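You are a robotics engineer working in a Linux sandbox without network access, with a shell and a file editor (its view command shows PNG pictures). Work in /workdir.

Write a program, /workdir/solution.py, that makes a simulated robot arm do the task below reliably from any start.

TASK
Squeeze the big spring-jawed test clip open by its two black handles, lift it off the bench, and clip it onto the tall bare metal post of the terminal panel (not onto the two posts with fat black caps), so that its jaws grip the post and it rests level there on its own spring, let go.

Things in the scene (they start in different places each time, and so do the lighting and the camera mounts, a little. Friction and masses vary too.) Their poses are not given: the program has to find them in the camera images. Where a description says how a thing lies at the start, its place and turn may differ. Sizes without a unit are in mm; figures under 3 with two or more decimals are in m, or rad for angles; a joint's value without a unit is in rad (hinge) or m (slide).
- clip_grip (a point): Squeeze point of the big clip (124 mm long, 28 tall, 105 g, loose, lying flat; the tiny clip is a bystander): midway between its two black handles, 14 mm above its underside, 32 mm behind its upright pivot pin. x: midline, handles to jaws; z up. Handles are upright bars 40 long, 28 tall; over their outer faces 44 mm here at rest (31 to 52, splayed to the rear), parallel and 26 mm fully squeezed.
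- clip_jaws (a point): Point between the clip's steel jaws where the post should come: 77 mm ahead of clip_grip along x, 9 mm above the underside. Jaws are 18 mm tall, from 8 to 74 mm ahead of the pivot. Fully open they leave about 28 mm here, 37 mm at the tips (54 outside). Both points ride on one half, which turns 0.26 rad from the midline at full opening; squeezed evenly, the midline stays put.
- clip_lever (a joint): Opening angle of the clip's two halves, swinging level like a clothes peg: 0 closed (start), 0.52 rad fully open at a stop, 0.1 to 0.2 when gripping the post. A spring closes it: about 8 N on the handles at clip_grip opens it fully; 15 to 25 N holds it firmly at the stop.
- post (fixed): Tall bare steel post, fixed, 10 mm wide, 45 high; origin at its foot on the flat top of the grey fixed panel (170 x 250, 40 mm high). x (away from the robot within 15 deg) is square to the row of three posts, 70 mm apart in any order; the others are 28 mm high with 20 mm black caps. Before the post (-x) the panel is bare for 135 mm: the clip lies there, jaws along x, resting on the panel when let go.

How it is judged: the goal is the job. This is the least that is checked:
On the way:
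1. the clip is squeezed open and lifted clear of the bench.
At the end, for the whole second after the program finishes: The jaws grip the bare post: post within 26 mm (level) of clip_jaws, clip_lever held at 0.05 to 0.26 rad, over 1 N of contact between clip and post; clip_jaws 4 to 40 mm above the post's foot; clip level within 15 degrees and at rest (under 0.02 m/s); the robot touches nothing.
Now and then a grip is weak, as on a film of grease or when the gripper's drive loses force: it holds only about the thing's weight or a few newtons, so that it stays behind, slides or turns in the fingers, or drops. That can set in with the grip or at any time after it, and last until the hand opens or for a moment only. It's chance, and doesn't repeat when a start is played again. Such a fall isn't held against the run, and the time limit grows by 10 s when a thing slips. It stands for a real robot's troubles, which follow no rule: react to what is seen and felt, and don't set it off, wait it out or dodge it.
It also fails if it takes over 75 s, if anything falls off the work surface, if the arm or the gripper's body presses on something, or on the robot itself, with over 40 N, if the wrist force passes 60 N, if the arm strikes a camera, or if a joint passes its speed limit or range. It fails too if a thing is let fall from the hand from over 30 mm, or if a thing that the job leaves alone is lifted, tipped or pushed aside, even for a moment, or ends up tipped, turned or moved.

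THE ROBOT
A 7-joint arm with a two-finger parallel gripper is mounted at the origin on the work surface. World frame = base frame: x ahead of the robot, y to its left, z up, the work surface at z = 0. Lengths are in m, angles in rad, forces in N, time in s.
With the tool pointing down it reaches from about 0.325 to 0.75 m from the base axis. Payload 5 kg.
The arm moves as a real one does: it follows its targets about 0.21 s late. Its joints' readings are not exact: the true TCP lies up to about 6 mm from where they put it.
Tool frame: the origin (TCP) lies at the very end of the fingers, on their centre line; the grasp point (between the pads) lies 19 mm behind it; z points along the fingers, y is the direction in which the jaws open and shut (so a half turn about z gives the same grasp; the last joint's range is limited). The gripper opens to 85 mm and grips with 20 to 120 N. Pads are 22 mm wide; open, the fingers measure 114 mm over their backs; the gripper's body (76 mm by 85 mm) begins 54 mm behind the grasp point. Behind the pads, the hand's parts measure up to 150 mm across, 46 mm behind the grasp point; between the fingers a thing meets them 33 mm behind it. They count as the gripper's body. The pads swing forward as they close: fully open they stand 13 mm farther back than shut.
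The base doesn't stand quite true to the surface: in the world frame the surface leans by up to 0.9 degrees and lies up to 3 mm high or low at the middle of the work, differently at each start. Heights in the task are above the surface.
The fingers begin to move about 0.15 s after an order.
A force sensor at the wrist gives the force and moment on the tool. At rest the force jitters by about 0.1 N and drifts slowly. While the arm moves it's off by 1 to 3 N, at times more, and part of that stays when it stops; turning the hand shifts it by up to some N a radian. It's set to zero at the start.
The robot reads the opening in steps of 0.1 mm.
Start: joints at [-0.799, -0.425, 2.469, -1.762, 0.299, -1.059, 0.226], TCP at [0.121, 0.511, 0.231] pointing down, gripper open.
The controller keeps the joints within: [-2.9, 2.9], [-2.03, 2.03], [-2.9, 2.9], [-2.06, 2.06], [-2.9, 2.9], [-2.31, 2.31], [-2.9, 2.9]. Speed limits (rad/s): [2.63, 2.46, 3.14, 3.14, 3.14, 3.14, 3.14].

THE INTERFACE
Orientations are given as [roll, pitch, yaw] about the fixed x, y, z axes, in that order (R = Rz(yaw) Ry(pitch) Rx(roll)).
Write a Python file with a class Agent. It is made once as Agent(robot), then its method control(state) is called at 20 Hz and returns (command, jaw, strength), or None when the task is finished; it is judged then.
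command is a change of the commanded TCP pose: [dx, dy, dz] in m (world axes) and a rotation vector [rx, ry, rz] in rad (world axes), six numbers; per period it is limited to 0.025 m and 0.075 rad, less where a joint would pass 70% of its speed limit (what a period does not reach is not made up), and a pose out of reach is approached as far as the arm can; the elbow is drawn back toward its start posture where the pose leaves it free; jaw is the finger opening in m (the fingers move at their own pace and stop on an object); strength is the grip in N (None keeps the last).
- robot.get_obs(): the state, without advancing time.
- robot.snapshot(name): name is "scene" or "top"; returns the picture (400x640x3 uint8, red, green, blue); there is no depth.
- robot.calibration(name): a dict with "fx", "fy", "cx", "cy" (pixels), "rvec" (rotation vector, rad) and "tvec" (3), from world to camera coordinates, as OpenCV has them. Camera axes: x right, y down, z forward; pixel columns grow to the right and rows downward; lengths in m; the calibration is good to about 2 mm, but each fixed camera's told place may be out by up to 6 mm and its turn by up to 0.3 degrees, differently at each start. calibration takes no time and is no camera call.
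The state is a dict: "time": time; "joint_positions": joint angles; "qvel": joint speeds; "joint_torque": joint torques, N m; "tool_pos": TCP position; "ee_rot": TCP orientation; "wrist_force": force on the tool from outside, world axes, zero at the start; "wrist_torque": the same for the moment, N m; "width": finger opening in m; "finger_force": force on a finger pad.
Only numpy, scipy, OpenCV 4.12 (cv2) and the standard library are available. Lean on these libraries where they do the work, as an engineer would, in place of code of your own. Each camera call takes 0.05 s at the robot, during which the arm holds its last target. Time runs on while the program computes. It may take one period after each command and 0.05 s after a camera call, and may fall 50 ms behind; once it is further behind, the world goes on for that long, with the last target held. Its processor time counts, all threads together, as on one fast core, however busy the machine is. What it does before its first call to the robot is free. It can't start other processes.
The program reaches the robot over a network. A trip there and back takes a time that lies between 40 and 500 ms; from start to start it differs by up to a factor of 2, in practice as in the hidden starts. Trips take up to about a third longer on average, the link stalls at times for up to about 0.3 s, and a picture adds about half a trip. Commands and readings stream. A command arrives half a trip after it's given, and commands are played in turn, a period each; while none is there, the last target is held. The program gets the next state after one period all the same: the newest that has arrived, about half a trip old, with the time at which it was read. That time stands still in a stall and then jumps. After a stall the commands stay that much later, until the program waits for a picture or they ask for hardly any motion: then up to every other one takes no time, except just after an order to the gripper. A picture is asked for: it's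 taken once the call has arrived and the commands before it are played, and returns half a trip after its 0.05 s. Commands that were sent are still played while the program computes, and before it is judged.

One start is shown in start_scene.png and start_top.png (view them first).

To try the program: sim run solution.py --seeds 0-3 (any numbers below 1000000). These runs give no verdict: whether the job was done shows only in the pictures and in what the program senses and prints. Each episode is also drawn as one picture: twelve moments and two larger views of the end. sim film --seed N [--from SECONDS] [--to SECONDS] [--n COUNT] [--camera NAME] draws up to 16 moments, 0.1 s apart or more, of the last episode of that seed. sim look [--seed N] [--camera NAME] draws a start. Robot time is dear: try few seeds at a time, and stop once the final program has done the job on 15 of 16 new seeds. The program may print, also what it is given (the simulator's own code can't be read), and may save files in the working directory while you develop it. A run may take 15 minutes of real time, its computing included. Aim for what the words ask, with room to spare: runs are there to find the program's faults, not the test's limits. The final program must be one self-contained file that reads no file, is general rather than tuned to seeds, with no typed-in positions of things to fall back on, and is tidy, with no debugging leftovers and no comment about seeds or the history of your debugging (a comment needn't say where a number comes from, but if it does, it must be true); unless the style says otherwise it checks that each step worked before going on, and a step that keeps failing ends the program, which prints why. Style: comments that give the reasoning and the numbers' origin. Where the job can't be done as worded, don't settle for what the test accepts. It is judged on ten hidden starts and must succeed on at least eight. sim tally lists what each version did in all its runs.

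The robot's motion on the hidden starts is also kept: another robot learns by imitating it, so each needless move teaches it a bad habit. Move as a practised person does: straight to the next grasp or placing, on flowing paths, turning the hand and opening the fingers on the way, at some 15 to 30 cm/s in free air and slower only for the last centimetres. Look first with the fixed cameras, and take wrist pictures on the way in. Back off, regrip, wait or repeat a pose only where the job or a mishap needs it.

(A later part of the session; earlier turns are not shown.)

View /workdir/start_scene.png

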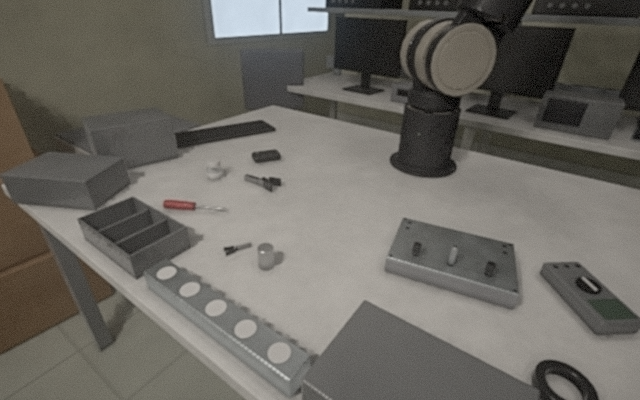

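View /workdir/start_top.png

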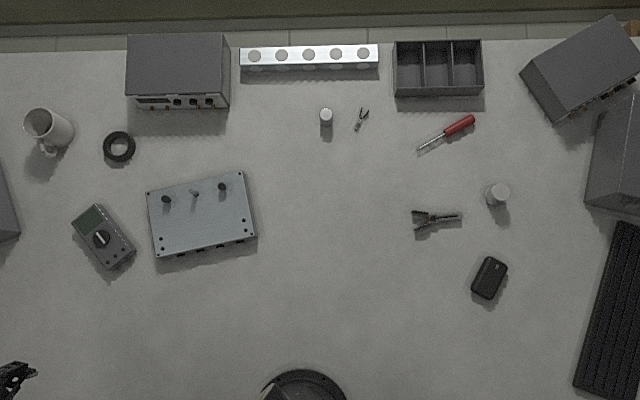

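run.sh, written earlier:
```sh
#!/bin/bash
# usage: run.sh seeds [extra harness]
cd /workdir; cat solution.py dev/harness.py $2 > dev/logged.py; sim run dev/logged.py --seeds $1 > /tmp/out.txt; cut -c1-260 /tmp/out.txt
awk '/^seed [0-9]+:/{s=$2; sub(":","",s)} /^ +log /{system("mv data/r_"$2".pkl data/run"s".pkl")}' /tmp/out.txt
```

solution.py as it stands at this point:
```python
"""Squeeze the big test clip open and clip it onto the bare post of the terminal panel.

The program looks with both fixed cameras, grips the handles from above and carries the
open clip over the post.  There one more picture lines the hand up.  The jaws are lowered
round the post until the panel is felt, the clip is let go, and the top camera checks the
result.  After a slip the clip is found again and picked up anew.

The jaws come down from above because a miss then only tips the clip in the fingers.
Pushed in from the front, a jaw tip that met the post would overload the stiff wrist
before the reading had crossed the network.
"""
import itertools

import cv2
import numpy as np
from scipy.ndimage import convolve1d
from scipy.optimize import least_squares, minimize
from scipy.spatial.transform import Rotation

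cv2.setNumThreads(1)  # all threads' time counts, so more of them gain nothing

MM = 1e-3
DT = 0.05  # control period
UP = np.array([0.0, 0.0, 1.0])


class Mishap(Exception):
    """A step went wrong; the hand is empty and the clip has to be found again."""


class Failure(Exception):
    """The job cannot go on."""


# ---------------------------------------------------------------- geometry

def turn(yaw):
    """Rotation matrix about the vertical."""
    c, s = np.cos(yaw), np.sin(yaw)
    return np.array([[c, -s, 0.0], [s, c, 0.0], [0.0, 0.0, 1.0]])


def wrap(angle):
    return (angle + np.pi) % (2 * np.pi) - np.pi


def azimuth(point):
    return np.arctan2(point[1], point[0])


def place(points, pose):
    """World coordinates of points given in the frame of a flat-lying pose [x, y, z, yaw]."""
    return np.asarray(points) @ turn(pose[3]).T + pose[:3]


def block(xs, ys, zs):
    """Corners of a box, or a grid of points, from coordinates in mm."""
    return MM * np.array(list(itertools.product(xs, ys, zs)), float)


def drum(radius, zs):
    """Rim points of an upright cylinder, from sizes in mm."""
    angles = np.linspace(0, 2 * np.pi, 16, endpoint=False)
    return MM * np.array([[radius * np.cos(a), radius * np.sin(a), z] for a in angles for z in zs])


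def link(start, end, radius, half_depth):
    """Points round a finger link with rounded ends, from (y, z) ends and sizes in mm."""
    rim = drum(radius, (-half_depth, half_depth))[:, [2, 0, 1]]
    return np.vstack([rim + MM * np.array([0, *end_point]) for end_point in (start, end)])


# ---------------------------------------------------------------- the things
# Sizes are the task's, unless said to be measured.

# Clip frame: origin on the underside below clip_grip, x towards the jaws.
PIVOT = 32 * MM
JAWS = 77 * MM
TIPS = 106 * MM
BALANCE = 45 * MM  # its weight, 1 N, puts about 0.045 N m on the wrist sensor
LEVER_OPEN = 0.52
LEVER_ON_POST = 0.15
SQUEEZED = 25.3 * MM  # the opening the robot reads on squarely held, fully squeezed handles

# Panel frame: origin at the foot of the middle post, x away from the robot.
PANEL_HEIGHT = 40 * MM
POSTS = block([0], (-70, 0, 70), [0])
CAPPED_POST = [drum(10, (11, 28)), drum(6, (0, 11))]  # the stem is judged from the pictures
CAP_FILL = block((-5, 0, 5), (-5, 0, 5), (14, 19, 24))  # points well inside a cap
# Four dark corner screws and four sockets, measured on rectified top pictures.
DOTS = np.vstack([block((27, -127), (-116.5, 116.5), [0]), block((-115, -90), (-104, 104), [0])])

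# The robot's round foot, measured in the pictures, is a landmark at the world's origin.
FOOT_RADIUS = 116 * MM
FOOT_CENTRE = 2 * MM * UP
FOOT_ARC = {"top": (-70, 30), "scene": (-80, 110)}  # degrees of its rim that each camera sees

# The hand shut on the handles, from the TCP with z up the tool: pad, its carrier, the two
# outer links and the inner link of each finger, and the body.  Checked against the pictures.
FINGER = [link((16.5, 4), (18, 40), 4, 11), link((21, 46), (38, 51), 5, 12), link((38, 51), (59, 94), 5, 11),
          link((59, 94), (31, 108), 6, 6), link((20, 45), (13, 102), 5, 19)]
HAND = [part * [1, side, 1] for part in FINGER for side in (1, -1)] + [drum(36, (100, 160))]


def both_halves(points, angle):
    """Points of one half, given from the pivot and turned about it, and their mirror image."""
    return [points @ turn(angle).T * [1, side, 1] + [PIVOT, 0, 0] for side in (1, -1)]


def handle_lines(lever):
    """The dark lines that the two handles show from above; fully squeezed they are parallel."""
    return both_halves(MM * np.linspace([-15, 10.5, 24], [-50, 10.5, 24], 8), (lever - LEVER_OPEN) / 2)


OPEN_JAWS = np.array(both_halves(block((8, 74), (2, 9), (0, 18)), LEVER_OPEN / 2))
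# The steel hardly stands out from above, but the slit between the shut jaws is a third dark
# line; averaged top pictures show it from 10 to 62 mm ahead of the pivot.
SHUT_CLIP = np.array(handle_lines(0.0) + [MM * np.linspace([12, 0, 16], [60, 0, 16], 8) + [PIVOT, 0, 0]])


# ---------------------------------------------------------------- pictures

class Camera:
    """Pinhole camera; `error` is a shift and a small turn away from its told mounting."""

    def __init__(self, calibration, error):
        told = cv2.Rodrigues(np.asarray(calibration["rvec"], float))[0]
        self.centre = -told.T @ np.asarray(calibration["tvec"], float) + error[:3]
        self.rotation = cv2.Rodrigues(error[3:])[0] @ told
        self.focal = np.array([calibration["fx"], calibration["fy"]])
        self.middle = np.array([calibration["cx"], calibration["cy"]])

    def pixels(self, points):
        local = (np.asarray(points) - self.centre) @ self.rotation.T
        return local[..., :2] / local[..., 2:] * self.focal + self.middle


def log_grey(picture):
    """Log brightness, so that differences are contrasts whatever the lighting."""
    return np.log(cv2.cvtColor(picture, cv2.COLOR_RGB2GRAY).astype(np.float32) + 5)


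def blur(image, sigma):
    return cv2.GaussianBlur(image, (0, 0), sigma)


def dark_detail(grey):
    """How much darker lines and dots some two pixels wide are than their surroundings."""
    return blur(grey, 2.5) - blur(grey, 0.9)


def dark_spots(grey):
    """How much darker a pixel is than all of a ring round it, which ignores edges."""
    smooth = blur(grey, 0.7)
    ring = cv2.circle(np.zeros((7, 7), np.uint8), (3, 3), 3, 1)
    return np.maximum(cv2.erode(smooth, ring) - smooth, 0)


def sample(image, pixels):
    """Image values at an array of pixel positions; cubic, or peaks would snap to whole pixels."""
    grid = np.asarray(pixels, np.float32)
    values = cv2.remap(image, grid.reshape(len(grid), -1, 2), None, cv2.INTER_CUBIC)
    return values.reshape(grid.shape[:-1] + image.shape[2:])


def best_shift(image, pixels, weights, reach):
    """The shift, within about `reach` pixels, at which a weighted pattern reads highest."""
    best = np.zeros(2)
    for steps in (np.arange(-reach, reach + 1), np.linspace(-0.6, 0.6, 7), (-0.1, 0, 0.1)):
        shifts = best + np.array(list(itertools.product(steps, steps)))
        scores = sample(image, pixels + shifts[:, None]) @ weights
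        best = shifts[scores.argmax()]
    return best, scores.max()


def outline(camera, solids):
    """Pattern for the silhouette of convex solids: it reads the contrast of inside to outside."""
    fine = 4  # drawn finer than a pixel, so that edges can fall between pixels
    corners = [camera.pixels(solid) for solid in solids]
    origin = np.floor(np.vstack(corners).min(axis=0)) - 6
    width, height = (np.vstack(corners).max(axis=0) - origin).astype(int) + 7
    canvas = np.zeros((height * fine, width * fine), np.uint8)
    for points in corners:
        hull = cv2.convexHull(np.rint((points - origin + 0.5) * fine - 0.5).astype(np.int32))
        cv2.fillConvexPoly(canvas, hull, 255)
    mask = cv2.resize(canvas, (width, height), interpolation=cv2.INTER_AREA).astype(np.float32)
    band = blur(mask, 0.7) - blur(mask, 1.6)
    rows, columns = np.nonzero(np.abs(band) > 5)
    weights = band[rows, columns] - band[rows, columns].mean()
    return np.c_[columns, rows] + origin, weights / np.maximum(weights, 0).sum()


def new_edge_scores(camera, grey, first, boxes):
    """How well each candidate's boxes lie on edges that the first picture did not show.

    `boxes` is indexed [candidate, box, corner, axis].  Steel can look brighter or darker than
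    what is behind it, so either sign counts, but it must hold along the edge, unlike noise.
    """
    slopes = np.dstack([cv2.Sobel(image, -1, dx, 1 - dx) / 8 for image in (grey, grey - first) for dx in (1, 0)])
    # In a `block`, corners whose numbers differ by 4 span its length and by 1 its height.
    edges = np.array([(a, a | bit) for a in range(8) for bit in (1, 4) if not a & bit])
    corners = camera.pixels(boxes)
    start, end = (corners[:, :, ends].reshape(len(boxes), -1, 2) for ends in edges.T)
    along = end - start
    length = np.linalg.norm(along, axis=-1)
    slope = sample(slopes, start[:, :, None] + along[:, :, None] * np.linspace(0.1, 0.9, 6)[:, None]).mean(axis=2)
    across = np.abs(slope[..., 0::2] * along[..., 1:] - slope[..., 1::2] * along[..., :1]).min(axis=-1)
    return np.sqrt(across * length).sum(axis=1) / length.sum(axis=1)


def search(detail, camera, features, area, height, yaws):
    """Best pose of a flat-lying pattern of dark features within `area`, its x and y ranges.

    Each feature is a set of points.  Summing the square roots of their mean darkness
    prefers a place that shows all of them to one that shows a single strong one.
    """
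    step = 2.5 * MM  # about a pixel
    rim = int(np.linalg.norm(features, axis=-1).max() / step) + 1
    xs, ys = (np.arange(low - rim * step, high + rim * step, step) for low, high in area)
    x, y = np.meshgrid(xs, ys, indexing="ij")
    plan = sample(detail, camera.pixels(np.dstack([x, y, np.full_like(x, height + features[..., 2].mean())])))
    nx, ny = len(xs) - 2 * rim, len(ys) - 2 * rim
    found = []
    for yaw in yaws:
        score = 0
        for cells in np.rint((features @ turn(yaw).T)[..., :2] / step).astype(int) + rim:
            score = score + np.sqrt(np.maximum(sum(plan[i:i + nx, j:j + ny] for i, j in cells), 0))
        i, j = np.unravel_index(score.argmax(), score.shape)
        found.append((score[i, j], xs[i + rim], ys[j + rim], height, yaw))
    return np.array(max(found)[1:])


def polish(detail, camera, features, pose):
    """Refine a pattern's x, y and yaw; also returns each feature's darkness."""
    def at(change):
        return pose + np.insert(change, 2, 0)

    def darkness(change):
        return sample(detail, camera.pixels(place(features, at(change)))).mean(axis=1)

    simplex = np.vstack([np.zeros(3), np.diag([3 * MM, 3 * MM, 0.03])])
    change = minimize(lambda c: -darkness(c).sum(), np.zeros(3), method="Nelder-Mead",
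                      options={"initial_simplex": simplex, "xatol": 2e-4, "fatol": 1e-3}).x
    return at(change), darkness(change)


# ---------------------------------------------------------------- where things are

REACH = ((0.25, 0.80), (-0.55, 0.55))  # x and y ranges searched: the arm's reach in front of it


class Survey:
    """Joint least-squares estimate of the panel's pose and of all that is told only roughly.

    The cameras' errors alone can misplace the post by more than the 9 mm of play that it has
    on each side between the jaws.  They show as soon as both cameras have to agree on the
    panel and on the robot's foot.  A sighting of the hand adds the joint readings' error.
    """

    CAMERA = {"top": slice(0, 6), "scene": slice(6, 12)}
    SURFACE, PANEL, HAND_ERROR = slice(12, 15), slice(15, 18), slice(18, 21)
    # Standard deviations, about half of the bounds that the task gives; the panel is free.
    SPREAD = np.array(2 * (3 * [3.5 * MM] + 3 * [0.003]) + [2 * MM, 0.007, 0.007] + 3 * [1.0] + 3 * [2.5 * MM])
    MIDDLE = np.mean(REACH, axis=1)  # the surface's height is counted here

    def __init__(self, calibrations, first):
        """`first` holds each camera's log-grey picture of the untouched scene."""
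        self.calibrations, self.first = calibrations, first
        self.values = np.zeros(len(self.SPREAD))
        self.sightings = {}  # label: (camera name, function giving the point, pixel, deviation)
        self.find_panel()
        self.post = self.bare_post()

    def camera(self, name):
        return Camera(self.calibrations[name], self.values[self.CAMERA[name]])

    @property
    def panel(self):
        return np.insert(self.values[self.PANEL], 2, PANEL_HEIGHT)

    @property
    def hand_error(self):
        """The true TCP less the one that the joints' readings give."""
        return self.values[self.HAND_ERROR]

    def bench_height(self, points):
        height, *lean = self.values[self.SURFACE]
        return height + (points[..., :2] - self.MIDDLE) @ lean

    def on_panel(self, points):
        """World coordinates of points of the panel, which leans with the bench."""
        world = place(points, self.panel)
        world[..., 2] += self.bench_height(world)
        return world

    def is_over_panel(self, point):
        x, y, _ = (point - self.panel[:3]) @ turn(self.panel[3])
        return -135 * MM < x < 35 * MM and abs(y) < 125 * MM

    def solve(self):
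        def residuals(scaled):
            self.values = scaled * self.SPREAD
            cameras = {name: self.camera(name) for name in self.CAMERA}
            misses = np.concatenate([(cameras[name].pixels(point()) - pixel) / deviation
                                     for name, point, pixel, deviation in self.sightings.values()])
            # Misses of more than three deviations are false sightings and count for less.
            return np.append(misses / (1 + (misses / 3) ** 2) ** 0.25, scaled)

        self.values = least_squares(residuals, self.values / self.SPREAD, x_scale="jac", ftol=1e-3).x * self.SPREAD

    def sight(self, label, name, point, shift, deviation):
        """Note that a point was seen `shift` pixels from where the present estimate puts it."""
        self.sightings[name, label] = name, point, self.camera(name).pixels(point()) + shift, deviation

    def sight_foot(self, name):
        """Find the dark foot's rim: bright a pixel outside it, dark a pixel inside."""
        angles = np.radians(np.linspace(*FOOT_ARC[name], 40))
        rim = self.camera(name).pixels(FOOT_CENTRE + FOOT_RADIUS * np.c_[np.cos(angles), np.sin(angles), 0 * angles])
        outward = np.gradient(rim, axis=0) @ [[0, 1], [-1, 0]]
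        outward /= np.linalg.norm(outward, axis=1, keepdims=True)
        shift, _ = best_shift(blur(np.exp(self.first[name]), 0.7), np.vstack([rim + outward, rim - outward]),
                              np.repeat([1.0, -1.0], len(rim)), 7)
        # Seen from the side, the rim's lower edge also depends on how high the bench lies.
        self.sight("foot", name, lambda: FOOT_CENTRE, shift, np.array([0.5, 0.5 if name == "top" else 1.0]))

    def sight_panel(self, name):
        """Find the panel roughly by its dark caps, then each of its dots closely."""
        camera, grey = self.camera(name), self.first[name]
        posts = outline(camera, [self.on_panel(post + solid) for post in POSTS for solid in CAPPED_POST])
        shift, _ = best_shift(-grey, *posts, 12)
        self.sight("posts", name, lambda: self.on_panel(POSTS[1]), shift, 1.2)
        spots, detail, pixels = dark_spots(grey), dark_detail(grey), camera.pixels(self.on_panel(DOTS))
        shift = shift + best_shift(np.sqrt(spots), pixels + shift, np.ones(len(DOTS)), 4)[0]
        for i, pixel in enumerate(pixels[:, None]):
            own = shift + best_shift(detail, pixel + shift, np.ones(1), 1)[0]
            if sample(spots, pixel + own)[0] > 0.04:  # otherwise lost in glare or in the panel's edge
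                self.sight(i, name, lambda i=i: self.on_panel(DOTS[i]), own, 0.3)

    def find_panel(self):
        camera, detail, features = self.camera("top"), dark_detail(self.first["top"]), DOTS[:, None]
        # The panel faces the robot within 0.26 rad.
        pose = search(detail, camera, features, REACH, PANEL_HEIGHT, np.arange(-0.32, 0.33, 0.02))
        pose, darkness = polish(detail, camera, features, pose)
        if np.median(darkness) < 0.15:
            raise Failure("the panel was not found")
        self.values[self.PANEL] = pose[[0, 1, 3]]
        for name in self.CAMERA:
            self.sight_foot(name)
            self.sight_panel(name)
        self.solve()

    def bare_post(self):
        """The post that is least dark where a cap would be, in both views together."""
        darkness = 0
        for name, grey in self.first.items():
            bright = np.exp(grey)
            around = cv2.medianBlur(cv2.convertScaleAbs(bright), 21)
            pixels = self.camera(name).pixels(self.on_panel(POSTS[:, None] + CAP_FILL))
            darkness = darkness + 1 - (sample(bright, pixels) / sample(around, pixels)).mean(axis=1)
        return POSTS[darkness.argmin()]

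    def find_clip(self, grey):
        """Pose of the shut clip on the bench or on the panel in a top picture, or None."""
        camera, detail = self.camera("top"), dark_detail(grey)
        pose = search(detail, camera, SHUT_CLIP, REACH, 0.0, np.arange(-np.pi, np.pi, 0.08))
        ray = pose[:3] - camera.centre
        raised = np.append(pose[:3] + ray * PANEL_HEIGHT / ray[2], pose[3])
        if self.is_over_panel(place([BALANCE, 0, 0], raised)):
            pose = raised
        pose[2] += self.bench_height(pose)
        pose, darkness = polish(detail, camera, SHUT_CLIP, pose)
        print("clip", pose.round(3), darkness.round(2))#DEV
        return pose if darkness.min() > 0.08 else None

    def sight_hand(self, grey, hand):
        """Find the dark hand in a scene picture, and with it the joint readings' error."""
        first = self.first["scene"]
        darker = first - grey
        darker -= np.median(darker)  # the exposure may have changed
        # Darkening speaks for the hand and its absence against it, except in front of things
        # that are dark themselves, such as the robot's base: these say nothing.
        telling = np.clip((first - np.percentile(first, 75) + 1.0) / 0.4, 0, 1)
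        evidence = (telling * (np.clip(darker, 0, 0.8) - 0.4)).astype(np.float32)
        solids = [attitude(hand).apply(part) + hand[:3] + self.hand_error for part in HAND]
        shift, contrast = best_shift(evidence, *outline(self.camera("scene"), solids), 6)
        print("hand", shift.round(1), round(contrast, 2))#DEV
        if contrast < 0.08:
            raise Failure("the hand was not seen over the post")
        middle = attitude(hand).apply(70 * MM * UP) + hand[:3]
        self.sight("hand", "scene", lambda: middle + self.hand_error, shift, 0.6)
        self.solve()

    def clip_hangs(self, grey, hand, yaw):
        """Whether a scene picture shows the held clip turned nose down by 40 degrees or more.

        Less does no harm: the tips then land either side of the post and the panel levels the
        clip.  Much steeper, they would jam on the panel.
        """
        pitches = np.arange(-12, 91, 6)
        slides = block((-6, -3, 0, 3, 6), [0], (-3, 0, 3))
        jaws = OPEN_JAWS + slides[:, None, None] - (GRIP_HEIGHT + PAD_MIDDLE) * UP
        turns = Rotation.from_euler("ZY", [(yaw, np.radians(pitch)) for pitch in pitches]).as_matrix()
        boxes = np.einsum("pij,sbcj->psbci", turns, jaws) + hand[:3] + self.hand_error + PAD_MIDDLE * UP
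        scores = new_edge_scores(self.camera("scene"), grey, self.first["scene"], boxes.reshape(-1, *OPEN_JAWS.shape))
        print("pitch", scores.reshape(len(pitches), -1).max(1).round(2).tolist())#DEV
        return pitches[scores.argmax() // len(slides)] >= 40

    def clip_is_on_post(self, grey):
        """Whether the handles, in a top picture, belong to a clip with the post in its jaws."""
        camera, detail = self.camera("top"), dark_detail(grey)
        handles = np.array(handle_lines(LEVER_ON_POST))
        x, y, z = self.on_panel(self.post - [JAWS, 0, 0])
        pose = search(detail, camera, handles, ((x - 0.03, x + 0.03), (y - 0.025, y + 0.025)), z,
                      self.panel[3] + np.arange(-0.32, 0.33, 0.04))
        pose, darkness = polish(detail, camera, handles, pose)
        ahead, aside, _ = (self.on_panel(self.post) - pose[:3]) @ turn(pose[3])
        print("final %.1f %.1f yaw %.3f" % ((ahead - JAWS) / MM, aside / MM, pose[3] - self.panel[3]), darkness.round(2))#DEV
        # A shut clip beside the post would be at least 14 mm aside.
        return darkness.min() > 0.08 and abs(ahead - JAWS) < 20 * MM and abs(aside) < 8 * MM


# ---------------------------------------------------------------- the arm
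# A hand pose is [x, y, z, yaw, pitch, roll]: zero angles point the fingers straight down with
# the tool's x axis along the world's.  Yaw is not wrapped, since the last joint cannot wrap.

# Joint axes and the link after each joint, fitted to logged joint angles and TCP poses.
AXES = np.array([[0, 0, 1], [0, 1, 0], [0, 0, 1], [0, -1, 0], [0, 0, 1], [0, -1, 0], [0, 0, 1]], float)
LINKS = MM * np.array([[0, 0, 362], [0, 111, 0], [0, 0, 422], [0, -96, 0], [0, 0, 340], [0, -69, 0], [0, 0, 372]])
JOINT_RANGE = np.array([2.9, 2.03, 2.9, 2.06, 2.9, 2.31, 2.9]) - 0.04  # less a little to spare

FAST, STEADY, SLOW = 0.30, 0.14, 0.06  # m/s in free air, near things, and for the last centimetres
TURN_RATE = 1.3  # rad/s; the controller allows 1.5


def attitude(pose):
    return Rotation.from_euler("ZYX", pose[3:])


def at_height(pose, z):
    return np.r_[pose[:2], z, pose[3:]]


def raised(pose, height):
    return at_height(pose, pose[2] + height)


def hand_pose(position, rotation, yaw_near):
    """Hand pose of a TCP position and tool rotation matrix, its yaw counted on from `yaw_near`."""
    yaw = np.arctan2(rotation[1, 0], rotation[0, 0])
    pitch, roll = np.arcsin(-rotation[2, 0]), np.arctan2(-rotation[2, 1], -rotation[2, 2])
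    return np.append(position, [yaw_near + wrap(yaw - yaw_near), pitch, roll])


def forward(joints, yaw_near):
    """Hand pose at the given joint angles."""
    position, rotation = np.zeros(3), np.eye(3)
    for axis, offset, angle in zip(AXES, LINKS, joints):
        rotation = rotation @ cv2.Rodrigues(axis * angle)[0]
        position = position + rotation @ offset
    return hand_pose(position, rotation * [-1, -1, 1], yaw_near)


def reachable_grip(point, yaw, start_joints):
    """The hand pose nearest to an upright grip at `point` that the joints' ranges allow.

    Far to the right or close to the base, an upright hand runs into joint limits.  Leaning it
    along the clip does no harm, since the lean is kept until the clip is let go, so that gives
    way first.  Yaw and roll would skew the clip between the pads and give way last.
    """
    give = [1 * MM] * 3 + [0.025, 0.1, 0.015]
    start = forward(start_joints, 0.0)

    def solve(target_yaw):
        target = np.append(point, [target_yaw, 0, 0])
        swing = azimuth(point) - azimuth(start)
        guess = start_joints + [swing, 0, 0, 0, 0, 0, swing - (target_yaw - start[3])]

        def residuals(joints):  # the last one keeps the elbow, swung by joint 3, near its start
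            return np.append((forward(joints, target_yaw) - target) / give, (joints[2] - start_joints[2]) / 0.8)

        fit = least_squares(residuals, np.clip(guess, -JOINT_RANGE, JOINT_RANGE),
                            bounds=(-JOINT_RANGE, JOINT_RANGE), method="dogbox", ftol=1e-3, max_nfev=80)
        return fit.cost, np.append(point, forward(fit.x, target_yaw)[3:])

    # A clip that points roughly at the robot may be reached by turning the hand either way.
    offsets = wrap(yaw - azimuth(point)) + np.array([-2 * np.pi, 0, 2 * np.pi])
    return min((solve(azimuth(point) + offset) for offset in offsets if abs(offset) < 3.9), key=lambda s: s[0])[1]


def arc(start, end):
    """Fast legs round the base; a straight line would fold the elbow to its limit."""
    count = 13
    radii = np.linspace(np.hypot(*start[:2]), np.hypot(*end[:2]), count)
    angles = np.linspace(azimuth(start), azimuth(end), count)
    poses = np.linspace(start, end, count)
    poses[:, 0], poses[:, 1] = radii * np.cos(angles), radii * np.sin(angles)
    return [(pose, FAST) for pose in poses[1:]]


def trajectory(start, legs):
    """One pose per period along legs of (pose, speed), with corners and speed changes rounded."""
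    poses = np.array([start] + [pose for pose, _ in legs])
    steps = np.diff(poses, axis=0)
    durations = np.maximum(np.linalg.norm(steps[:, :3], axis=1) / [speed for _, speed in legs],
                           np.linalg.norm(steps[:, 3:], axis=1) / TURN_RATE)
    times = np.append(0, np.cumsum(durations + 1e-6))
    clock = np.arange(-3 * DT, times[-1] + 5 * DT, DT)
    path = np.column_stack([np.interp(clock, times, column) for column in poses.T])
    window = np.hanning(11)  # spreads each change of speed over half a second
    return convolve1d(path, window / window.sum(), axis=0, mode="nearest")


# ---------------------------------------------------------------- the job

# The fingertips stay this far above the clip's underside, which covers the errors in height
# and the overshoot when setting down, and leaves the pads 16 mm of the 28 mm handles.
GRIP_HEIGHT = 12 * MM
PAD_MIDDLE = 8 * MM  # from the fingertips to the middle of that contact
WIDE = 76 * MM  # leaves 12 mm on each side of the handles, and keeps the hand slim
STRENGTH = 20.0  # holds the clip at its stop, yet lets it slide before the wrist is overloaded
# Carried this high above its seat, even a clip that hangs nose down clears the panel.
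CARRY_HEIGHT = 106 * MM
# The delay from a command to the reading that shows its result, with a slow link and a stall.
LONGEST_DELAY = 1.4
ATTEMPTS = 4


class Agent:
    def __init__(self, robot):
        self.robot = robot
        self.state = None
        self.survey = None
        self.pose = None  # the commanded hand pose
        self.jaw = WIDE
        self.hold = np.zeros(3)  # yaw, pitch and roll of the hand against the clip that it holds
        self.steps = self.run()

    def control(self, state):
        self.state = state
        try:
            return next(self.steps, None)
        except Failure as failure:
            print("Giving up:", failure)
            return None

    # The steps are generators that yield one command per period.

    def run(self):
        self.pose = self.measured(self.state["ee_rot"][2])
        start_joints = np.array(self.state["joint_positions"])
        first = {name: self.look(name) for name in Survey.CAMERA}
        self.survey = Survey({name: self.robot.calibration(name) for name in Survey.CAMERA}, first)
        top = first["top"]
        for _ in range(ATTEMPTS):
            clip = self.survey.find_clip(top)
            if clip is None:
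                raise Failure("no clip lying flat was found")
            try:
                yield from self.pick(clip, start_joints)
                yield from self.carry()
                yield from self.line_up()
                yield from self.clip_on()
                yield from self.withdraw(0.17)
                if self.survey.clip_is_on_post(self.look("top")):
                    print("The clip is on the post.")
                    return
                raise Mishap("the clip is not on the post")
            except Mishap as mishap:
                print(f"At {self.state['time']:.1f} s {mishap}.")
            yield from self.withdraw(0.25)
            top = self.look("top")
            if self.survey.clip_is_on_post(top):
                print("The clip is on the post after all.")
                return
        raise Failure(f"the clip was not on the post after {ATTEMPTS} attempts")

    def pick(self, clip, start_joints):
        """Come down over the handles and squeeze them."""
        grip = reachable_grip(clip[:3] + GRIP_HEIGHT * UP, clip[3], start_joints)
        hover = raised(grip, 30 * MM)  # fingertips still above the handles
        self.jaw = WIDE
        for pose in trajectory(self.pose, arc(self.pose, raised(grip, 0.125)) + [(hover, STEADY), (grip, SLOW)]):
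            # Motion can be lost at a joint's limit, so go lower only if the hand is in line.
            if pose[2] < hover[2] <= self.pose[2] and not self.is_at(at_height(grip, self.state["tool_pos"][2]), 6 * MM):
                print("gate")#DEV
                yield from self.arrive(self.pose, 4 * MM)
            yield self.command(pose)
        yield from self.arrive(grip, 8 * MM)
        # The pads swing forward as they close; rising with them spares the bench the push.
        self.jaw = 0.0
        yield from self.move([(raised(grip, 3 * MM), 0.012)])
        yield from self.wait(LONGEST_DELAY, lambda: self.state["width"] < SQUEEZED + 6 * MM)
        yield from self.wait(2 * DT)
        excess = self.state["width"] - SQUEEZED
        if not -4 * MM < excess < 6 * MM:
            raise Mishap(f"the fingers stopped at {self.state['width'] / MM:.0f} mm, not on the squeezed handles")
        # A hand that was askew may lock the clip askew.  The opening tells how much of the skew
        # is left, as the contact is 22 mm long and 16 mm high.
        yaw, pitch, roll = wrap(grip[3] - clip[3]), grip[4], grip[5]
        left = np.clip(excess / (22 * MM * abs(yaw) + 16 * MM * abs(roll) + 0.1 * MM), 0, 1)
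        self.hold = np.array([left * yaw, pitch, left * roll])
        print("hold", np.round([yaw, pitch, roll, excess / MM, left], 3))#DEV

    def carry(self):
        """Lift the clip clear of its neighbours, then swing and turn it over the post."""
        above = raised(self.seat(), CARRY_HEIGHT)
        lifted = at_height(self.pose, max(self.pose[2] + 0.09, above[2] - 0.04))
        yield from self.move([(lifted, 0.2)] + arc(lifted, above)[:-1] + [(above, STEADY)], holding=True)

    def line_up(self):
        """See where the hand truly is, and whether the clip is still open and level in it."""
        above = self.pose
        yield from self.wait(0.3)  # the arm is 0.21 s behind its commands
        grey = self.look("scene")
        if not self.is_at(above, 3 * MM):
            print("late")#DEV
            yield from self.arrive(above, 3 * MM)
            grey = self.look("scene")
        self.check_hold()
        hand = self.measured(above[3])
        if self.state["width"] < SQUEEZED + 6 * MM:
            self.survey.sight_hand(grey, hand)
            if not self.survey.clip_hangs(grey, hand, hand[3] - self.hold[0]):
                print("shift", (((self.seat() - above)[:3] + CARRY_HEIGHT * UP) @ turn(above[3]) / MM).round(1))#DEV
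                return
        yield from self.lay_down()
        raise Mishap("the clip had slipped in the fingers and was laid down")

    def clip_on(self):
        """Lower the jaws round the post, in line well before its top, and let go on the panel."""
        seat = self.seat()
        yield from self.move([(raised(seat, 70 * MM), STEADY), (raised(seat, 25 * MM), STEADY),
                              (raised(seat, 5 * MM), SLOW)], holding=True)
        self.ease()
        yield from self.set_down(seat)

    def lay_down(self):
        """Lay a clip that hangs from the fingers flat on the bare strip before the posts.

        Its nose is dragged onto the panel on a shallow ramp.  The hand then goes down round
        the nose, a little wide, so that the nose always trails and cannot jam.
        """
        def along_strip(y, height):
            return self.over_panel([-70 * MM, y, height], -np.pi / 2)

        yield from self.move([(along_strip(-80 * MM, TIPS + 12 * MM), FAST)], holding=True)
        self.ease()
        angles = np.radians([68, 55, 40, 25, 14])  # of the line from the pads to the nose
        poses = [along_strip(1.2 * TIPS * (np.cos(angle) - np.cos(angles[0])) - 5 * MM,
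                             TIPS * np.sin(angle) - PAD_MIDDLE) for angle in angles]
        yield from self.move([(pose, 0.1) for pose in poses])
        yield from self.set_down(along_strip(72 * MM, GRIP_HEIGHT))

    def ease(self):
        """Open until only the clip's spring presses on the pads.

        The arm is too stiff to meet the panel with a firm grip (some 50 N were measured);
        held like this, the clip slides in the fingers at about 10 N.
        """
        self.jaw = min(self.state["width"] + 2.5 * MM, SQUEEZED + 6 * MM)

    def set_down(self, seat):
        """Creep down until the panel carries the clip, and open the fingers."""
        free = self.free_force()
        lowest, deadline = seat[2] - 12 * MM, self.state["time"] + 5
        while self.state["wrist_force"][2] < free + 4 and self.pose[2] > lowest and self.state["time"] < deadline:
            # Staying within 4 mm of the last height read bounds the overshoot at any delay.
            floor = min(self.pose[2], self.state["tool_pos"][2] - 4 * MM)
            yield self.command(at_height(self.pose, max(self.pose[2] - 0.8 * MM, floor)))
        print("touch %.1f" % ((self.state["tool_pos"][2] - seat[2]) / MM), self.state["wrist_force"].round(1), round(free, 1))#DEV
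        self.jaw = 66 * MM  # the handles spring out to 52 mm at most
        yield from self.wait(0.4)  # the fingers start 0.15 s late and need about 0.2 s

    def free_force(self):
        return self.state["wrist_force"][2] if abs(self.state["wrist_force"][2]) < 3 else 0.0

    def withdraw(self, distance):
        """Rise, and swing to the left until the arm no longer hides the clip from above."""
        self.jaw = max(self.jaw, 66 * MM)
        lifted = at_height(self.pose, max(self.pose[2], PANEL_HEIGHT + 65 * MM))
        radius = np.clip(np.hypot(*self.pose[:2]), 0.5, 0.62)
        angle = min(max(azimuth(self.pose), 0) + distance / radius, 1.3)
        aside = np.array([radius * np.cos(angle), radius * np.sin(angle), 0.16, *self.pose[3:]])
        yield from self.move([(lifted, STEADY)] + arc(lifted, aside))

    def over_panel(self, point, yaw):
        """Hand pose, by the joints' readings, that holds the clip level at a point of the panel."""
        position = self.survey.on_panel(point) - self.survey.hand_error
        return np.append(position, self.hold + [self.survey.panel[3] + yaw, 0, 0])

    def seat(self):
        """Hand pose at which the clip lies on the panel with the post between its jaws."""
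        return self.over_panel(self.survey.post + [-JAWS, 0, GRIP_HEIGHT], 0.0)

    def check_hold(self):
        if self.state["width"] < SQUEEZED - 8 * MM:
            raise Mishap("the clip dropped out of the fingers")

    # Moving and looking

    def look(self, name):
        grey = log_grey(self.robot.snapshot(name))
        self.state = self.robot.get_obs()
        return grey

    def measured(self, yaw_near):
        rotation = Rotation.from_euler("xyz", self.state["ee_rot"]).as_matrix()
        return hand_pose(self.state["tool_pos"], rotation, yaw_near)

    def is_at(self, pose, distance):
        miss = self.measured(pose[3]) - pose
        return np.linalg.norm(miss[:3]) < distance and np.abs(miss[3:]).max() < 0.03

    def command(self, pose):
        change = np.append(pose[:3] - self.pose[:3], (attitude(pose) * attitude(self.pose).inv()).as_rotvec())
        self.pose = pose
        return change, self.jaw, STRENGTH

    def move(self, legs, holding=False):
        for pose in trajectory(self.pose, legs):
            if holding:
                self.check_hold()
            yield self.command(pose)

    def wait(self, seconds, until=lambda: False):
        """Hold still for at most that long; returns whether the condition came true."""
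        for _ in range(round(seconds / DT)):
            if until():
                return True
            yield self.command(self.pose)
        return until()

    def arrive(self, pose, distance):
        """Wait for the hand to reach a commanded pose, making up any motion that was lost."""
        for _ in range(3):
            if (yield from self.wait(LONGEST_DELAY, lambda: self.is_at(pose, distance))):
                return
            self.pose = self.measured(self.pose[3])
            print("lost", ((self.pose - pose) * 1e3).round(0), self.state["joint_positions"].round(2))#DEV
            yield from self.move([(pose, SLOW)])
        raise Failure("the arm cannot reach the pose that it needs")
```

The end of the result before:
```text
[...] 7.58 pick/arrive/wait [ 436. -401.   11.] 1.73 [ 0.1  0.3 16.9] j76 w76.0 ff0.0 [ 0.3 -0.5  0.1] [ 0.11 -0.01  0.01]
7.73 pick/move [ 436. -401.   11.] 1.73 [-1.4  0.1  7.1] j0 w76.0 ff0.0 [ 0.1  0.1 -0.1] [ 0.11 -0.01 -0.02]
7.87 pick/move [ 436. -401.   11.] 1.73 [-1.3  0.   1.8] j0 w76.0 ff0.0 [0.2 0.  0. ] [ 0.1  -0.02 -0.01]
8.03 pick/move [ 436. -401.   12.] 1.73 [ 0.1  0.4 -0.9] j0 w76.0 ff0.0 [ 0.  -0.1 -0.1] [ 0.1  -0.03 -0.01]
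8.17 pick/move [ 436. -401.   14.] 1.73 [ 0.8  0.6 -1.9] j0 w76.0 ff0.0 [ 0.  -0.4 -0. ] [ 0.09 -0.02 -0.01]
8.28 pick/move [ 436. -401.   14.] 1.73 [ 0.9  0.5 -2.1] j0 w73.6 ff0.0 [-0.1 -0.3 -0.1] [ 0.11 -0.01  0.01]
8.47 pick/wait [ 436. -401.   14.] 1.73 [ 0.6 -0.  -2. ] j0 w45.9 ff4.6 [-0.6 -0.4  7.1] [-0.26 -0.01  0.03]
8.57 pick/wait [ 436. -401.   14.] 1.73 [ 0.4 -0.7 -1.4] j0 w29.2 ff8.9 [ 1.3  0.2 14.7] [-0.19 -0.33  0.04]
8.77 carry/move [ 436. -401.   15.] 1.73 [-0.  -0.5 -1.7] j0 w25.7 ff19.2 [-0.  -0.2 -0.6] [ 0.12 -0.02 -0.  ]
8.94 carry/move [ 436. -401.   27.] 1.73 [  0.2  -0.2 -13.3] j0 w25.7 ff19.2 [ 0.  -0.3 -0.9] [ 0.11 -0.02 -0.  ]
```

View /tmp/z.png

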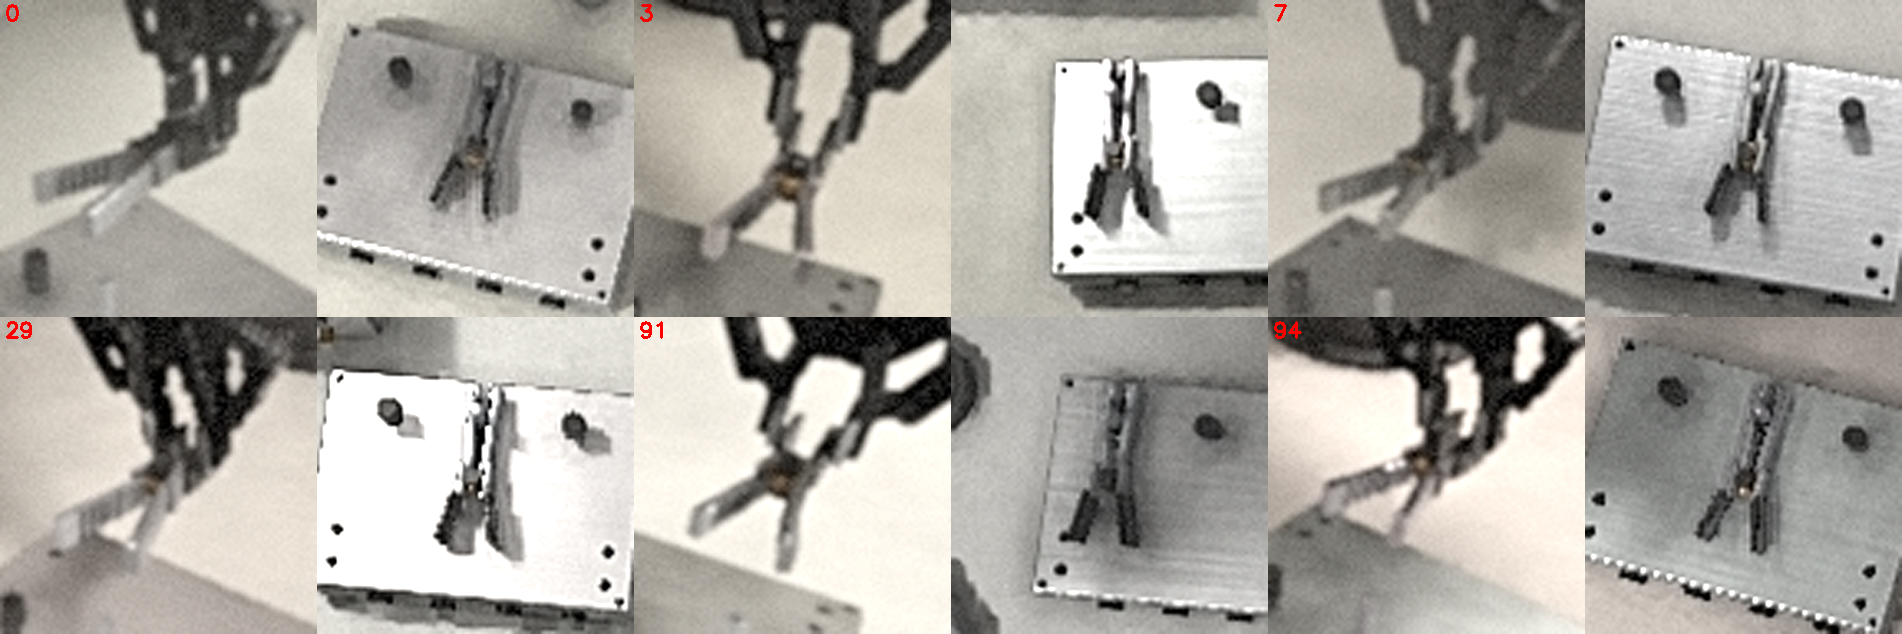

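```bash
cd /workdir; python3 - <<'E'
s=open('solution.py').read()
old=s[s.index("        for pose in trajectory(self.pose, arc(self.pose, raised(grip, 0.125))"):s.index("        yield from self.arrive(grip, 8 * MM)")]
s=s.replace(old,'''        path = trajectory(self.pose, arc(self.pose, raised(grip, 0.125)) + [(hover, STEADY), (grip, SLOW)])
        for pose in path:
            # Motion can be lost at a joint's limit, so go lower only if the hand is on its path.
            if pose[2] < hover[2] <= self.pose[2] and not self.is_on(path, 6 * MM):
                print("gate")#DEV
                yield from self.arrive(self.pose, 4 * MM)
            yield self.command(pose)
''')
s=s.replace('''    def command(self''','''    def is_on(self, path, distance):
        """Whether the hand, which is read some way behind its commands, is anywhere on a path."""
        dense = np.linspace(path[:-1], path[1:], 8).reshape(-1, 6)
        return self.is_at(dense[np.linalg.norm(dense[:, :3] - self.state["tool_pos"], axis=1).argmin()], distance)

    def command(self''')
s=s.replace("(raised(seat, 5 * MM), SLOW)","(raised(seat, 8 * MM), SLOW)").replace("self.withdraw(0.17)","self.withdraw(0.14)")
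open('solution.py','w').write(s)
E
cat > dev/inject.py <<'E'

_Logged = Agent
class Agent(_Logged):
    # (phase, first period, periods, jaw)
    PLAN = {'-0.09117':('carry',25,8,.031), '-0.06969':('carry',28,8,.06), '-0.08382':('carry',8,8,.06),
            '-0.08095':('line_up',0,5,.06), '-0.07993':('clip_on',0,8,.031), '-0.10151':('carry',20,8,.036)}
    def __init__(s, r):
        super().__init__(r); s.plan=s.PLAN.get('%.5f'%r.calibration('top')['tvec'][0]); s.n=-1; print('inject',s.plan)
    def control(s, st):
        c=super().control(st)
        if c is None or s.plan is None: return c
        g=s.steps.gi_yieldfrom
        if s.n>=0 or (g is not None and g.gi_code.co_name==s.plan[0]): s.n+=1
        if s.plan[1]<=s.n<s.plan[1]+s.plan[2]: return c[0],s.plan[3],c[2]
        return c
E
dev/run.sh 0,1,2,3,4,5 dev/inject.py
```

```text
seed 0: ran (34.64 s, 0.45 s of it while the program computed)
  peaks (forces smoothed over 0.04 s; joint_speed as a share of its limit): {'wrist_N': 50.18, 'joint_speed': 0.43}
  printed:
    log -0.09117
    inject ('carry', 25, 8, 0.031)
    clip [ 0.411 -0.284 -0.    -0.398] [0.48 0.36 0.58]
    hold [ 0.    -0.    -0.    -0.148  0.   ]
    hand [0.  0.4] 0.33
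    pitch [0.04, 0.05, 0.05, 0.06, 0.06, 0.06, 0.07, 0.06, 0.07, 0.07, 0.07, 0.08, 0.1, 0.11, 0.15, 0.2, 0.21, 0.19]
    touch -8.3 [-0.2 -0.8 -0. ] 0.2
    At 17.8 s the clip had slipped in the fingers and was laid down.
    final 7.1 6.4 yaw -0.063 [0.07 0.05]
    clip [ 0.651  0.102  0.042 -1.824] [0.43 0.38 0.32]
    hold [ 0.    -0.    -0.    -0.017  0.   ]
    hand [ 0.  -0.5] 0.34
    pitch [0.23, 0.18, 0.26, 0.26, 0.16, 0.15, 0.14, 0.14, 0.13, 0.11, 0.08, 0.1, 0.09, 0.1, 0.1, 0.09, 0.1, 0.11]
    shift [ 0.2  0.3 -0.8]
    touch 1.2 [-0.4 -0.6  4.1] -1.5
    final 0.2 0.0 yaw 0.001 [0.35 0.37]
    The clip is on the post.
seed 1: ran (23.8 s, 0.41 s of it while the program computed)
  peaks (forces smoothed over 0.04 s; joint_speed as a share of its limit): {'wrist_N': 13.99, 'joint_speed': 0.69}
  printed:
    log -0.06969
    inject ('carry', 28, 8, 0.06)
    clip [ 4.390e-01 -1.560e-01 -1.000e-03 -1.647e+00] [0.47 0.45 0.47]
    hold [ 0.     0.     0.    -0.017  0.   ]
    At 9.8 s the clip dropped out of the fingers.
    final 21.1 36.8 yaw -0.157 [0.   0.26]
    clip [ 4.160e-01  2.700e-02 -1.000e-03  2.101e+00] [0.44 0.41 0.81]
    gate
    lost [ -19.   86.    6. -514.   92.   49.] [-2.04 -2.03  1.22 -2.06  1.9  -2.19 -2.38]
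    lost [ 27.  20.   6. -36.   3.  18.] [-2.32 -2.03  1.16 -1.85  1.97 -2.26 -2.89]
    lost [ 29.  20.   8. -26.   0.  19.] [-2.33 -2.03  1.14 -1.84  1.98 -2.27 -2.89]
    Giving up: the arm cannot reach the pose that it needs
seed 2: stopped at 15.82 s: the force at the wrist passed 60 N (15.82 s, 0.19 s of it while the program computed)
  peaks (forces smoothed over 0.04 s; joint_speed as a share of its limit): {'wrist_N': 74.8, 'joint_speed': 0.31}
  printed:
    log -0.10151
    inject ('carry', 20, 8, 0.036)
    clip [ 6.250e-01 -2.580e-01 -1.000e-03 -2.706e+00] [0.46 0.41 0.3 ]
    hold [ 0.    -0.     0.    -0.017  0.   ]
    hand [ 0.7 -0.3] 0.21
    pitch [0.05, 0.04, 0.04, 0.04, 0.06, 0.08, 0.08, 0.11, 0.13, 0.15, 0.2, 0.19, 0.2, 0.2, 0.24, 0.24, 0.26, 0.29]
seed 3: ran (49.33 s, 0.44 s of it while the program computed)
  peaks (forces smoothed over 0.04 s; joint_speed as a share of its limit): {'wrist_N': 13.42, 'joint_speed': 0.48}
  printed:
    log -0.07993
    inject ('clip_on', 0, 8, 0.031)
    clip [ 0.587 -0.321  0.    -1.465] [0.38 0.42 0.45]
    hold [ 0.    -0.024  0.    -0.279  0.   ]
    hand [ 1.5 -0.5] 0.28
    pitch [0.26, 0.29, 0.32, 0.34, 0.32, 0.3, 0.31, 0.29, 0.27, 0.28, 0.26, 0.24, 0.23, 0.21, 0.21, 0.21, 0.2, 0.19]
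    shift [ 0.8 -1.9 -1. ]
    touch -8.5 [-0.  -0.3  1.4] 1.7
    final 24.0 -29.4 yaw 0.182 [0.49 0.  ]
    At 17.4 s the clip is not on the post.
    final 26.9 -28.6 yaw 0.169 [0.48 0.  ]
    clip [ 0.499  0.206 -0.    -3.164] [0.26 0.26 0.27]
    hold [-0.     0.     0.     0.245  1.   ]
    hand [0.6 0. ] 0.26
    pitch [0.29, 0.3, 0.32, 0.32, 0.32, 0.28, 0.3, 0.3, 0.3, 0.27, 0.27, 0.28, 0.29, 0.3, 0.33, 0.32, 0.3, 0.3]
    touch -0.9 [-0.1  1.   2.7] -1.5
    At 34.0 s the clip had slipped in the fingers and was laid down.
    final 27.2 -30.0 yaw 0.180 [0.44 0.11]
    clip [ 0.59   0.215  0.041 -1.516] [0.87 0.65 0.28]
    hold [ 0.    -0.     0.    -0.148  0.   ]
    hand [ 0.5 -0.8] 0.28
    pitch [0.29, 0.34, 0.37, 0.38, 0.35, 0.35, 0.34, 0.28, 0.28, 0.28, 0.26, 0.27, 0.23, 0.23, 0.24, 0.23, 0.23, 0.2]
    shift [ 0.5 -0.1 -1.1]
    touch -2.0 [ 0.5  2.3 10.5] -0.9
    final 0.3 -0.2 yaw 0.036 [0.67 0.43]
    The clip is on the post.
seed 4: ran (28.41 s, 0.38 s of it while the program computed)
  peaks (forces smoothed over 0.04 s; joint_speed as a share of its limit): {'wrist_N': 58.33, 'joint_speed': 0.63}
  printed:
    log -0.08095
    inject ('line_up', 0, 5, 0.06)
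    clip [ 0.631 -0.231 -0.     2.016] [0.3  0.4  0.52]
    hold [ 0.     0.     0.    -0.017  0.   ]
    At 11.3 s the clip dropped out of the fingers.
    final 28.7 -4.6 yaw 0.208 [0.   0.01]
    clip [ 0.402  0.042 -0.    -1.67 ] [0.43 0.46 0.62]
    hold [-0.014 -0.319 -0.016  1.162  1.   ]
    hand [0.3 0.6] 0.24
    pitch [0.25, 0.3, 0.34, 0.3, 0.23, 0.21, 0.17, 0.13, 0.14, 0.12, 0.13, 0.13, 0.1, 0.1, 0.08, 0.08, 0.1, 0.09]
    shift [ 0.1 -0.7  1. ]
    touch -6.0 [-1.1  0.2  4.7] -1.6
    final -8.5 -1.9 yaw -0.021 [0.38 0.48]
    The clip is on the post.
seed 5: ran (24.11 s, 0.43 s of it while the program computed)
  peaks (forces smoothed over 0.04 s; joint_speed as a share of its limit): {'wrist_N': 12.88, 'joint_speed': 0.34}
  printed:
    log -0.08382
    inject ('carry', 8, 8, 0.06)
    clip [ 5.030e-01 -2.020e-01 -1.000e-03  1.086e+00] [0.44 0.46 0.38]
    hold [ 0.    -0.     0.     0.507  1.   ]
    At 8.4 s the clip dropped out of the fingers.
    final -54.9 -35.5 yaw 0.779 [0.32 0.51]
    clip [ 4.780e-01 -2.340e-01 -1.000e-03  1.054e+00] [0.49 0.54 0.32]
    hold [ 0.     0.    -0.     0.376  1.   ]
    hand [0.5 0.5] 0.35
    pitch [0.31, 0.35, 0.36, 0.34, 0.31, 0.27, 0.25, 0.21, 0.2, 0.2, 0.17, 0.16, 0.16, 0.15, 0.14, 0.14, 0.15, 0.16]
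    shift [-0.  -0.9  0.6]
    touch 4.9 [-0.9 -0.3 11.8] -1.3
    final 2.3 1.8 yaw -0.000 [0.38 0.35]
    The clip is on the post.
seed 0 drawn, picture: /workdir/pics/film_34_0.png
seed 1 drawn, picture: /workdir/pics/film_34_1.png
seed 2 drawn, picture: /workdir/pics/film_34_2.png
seed 3 drawn, picture: /workdir/pics/film_34_3.png
seed 4 drawn, picture: /workdir/pics/film_34_4.png
seed 5 drawn, picture: /workdir/pics/film_34_5.png
6 run
```

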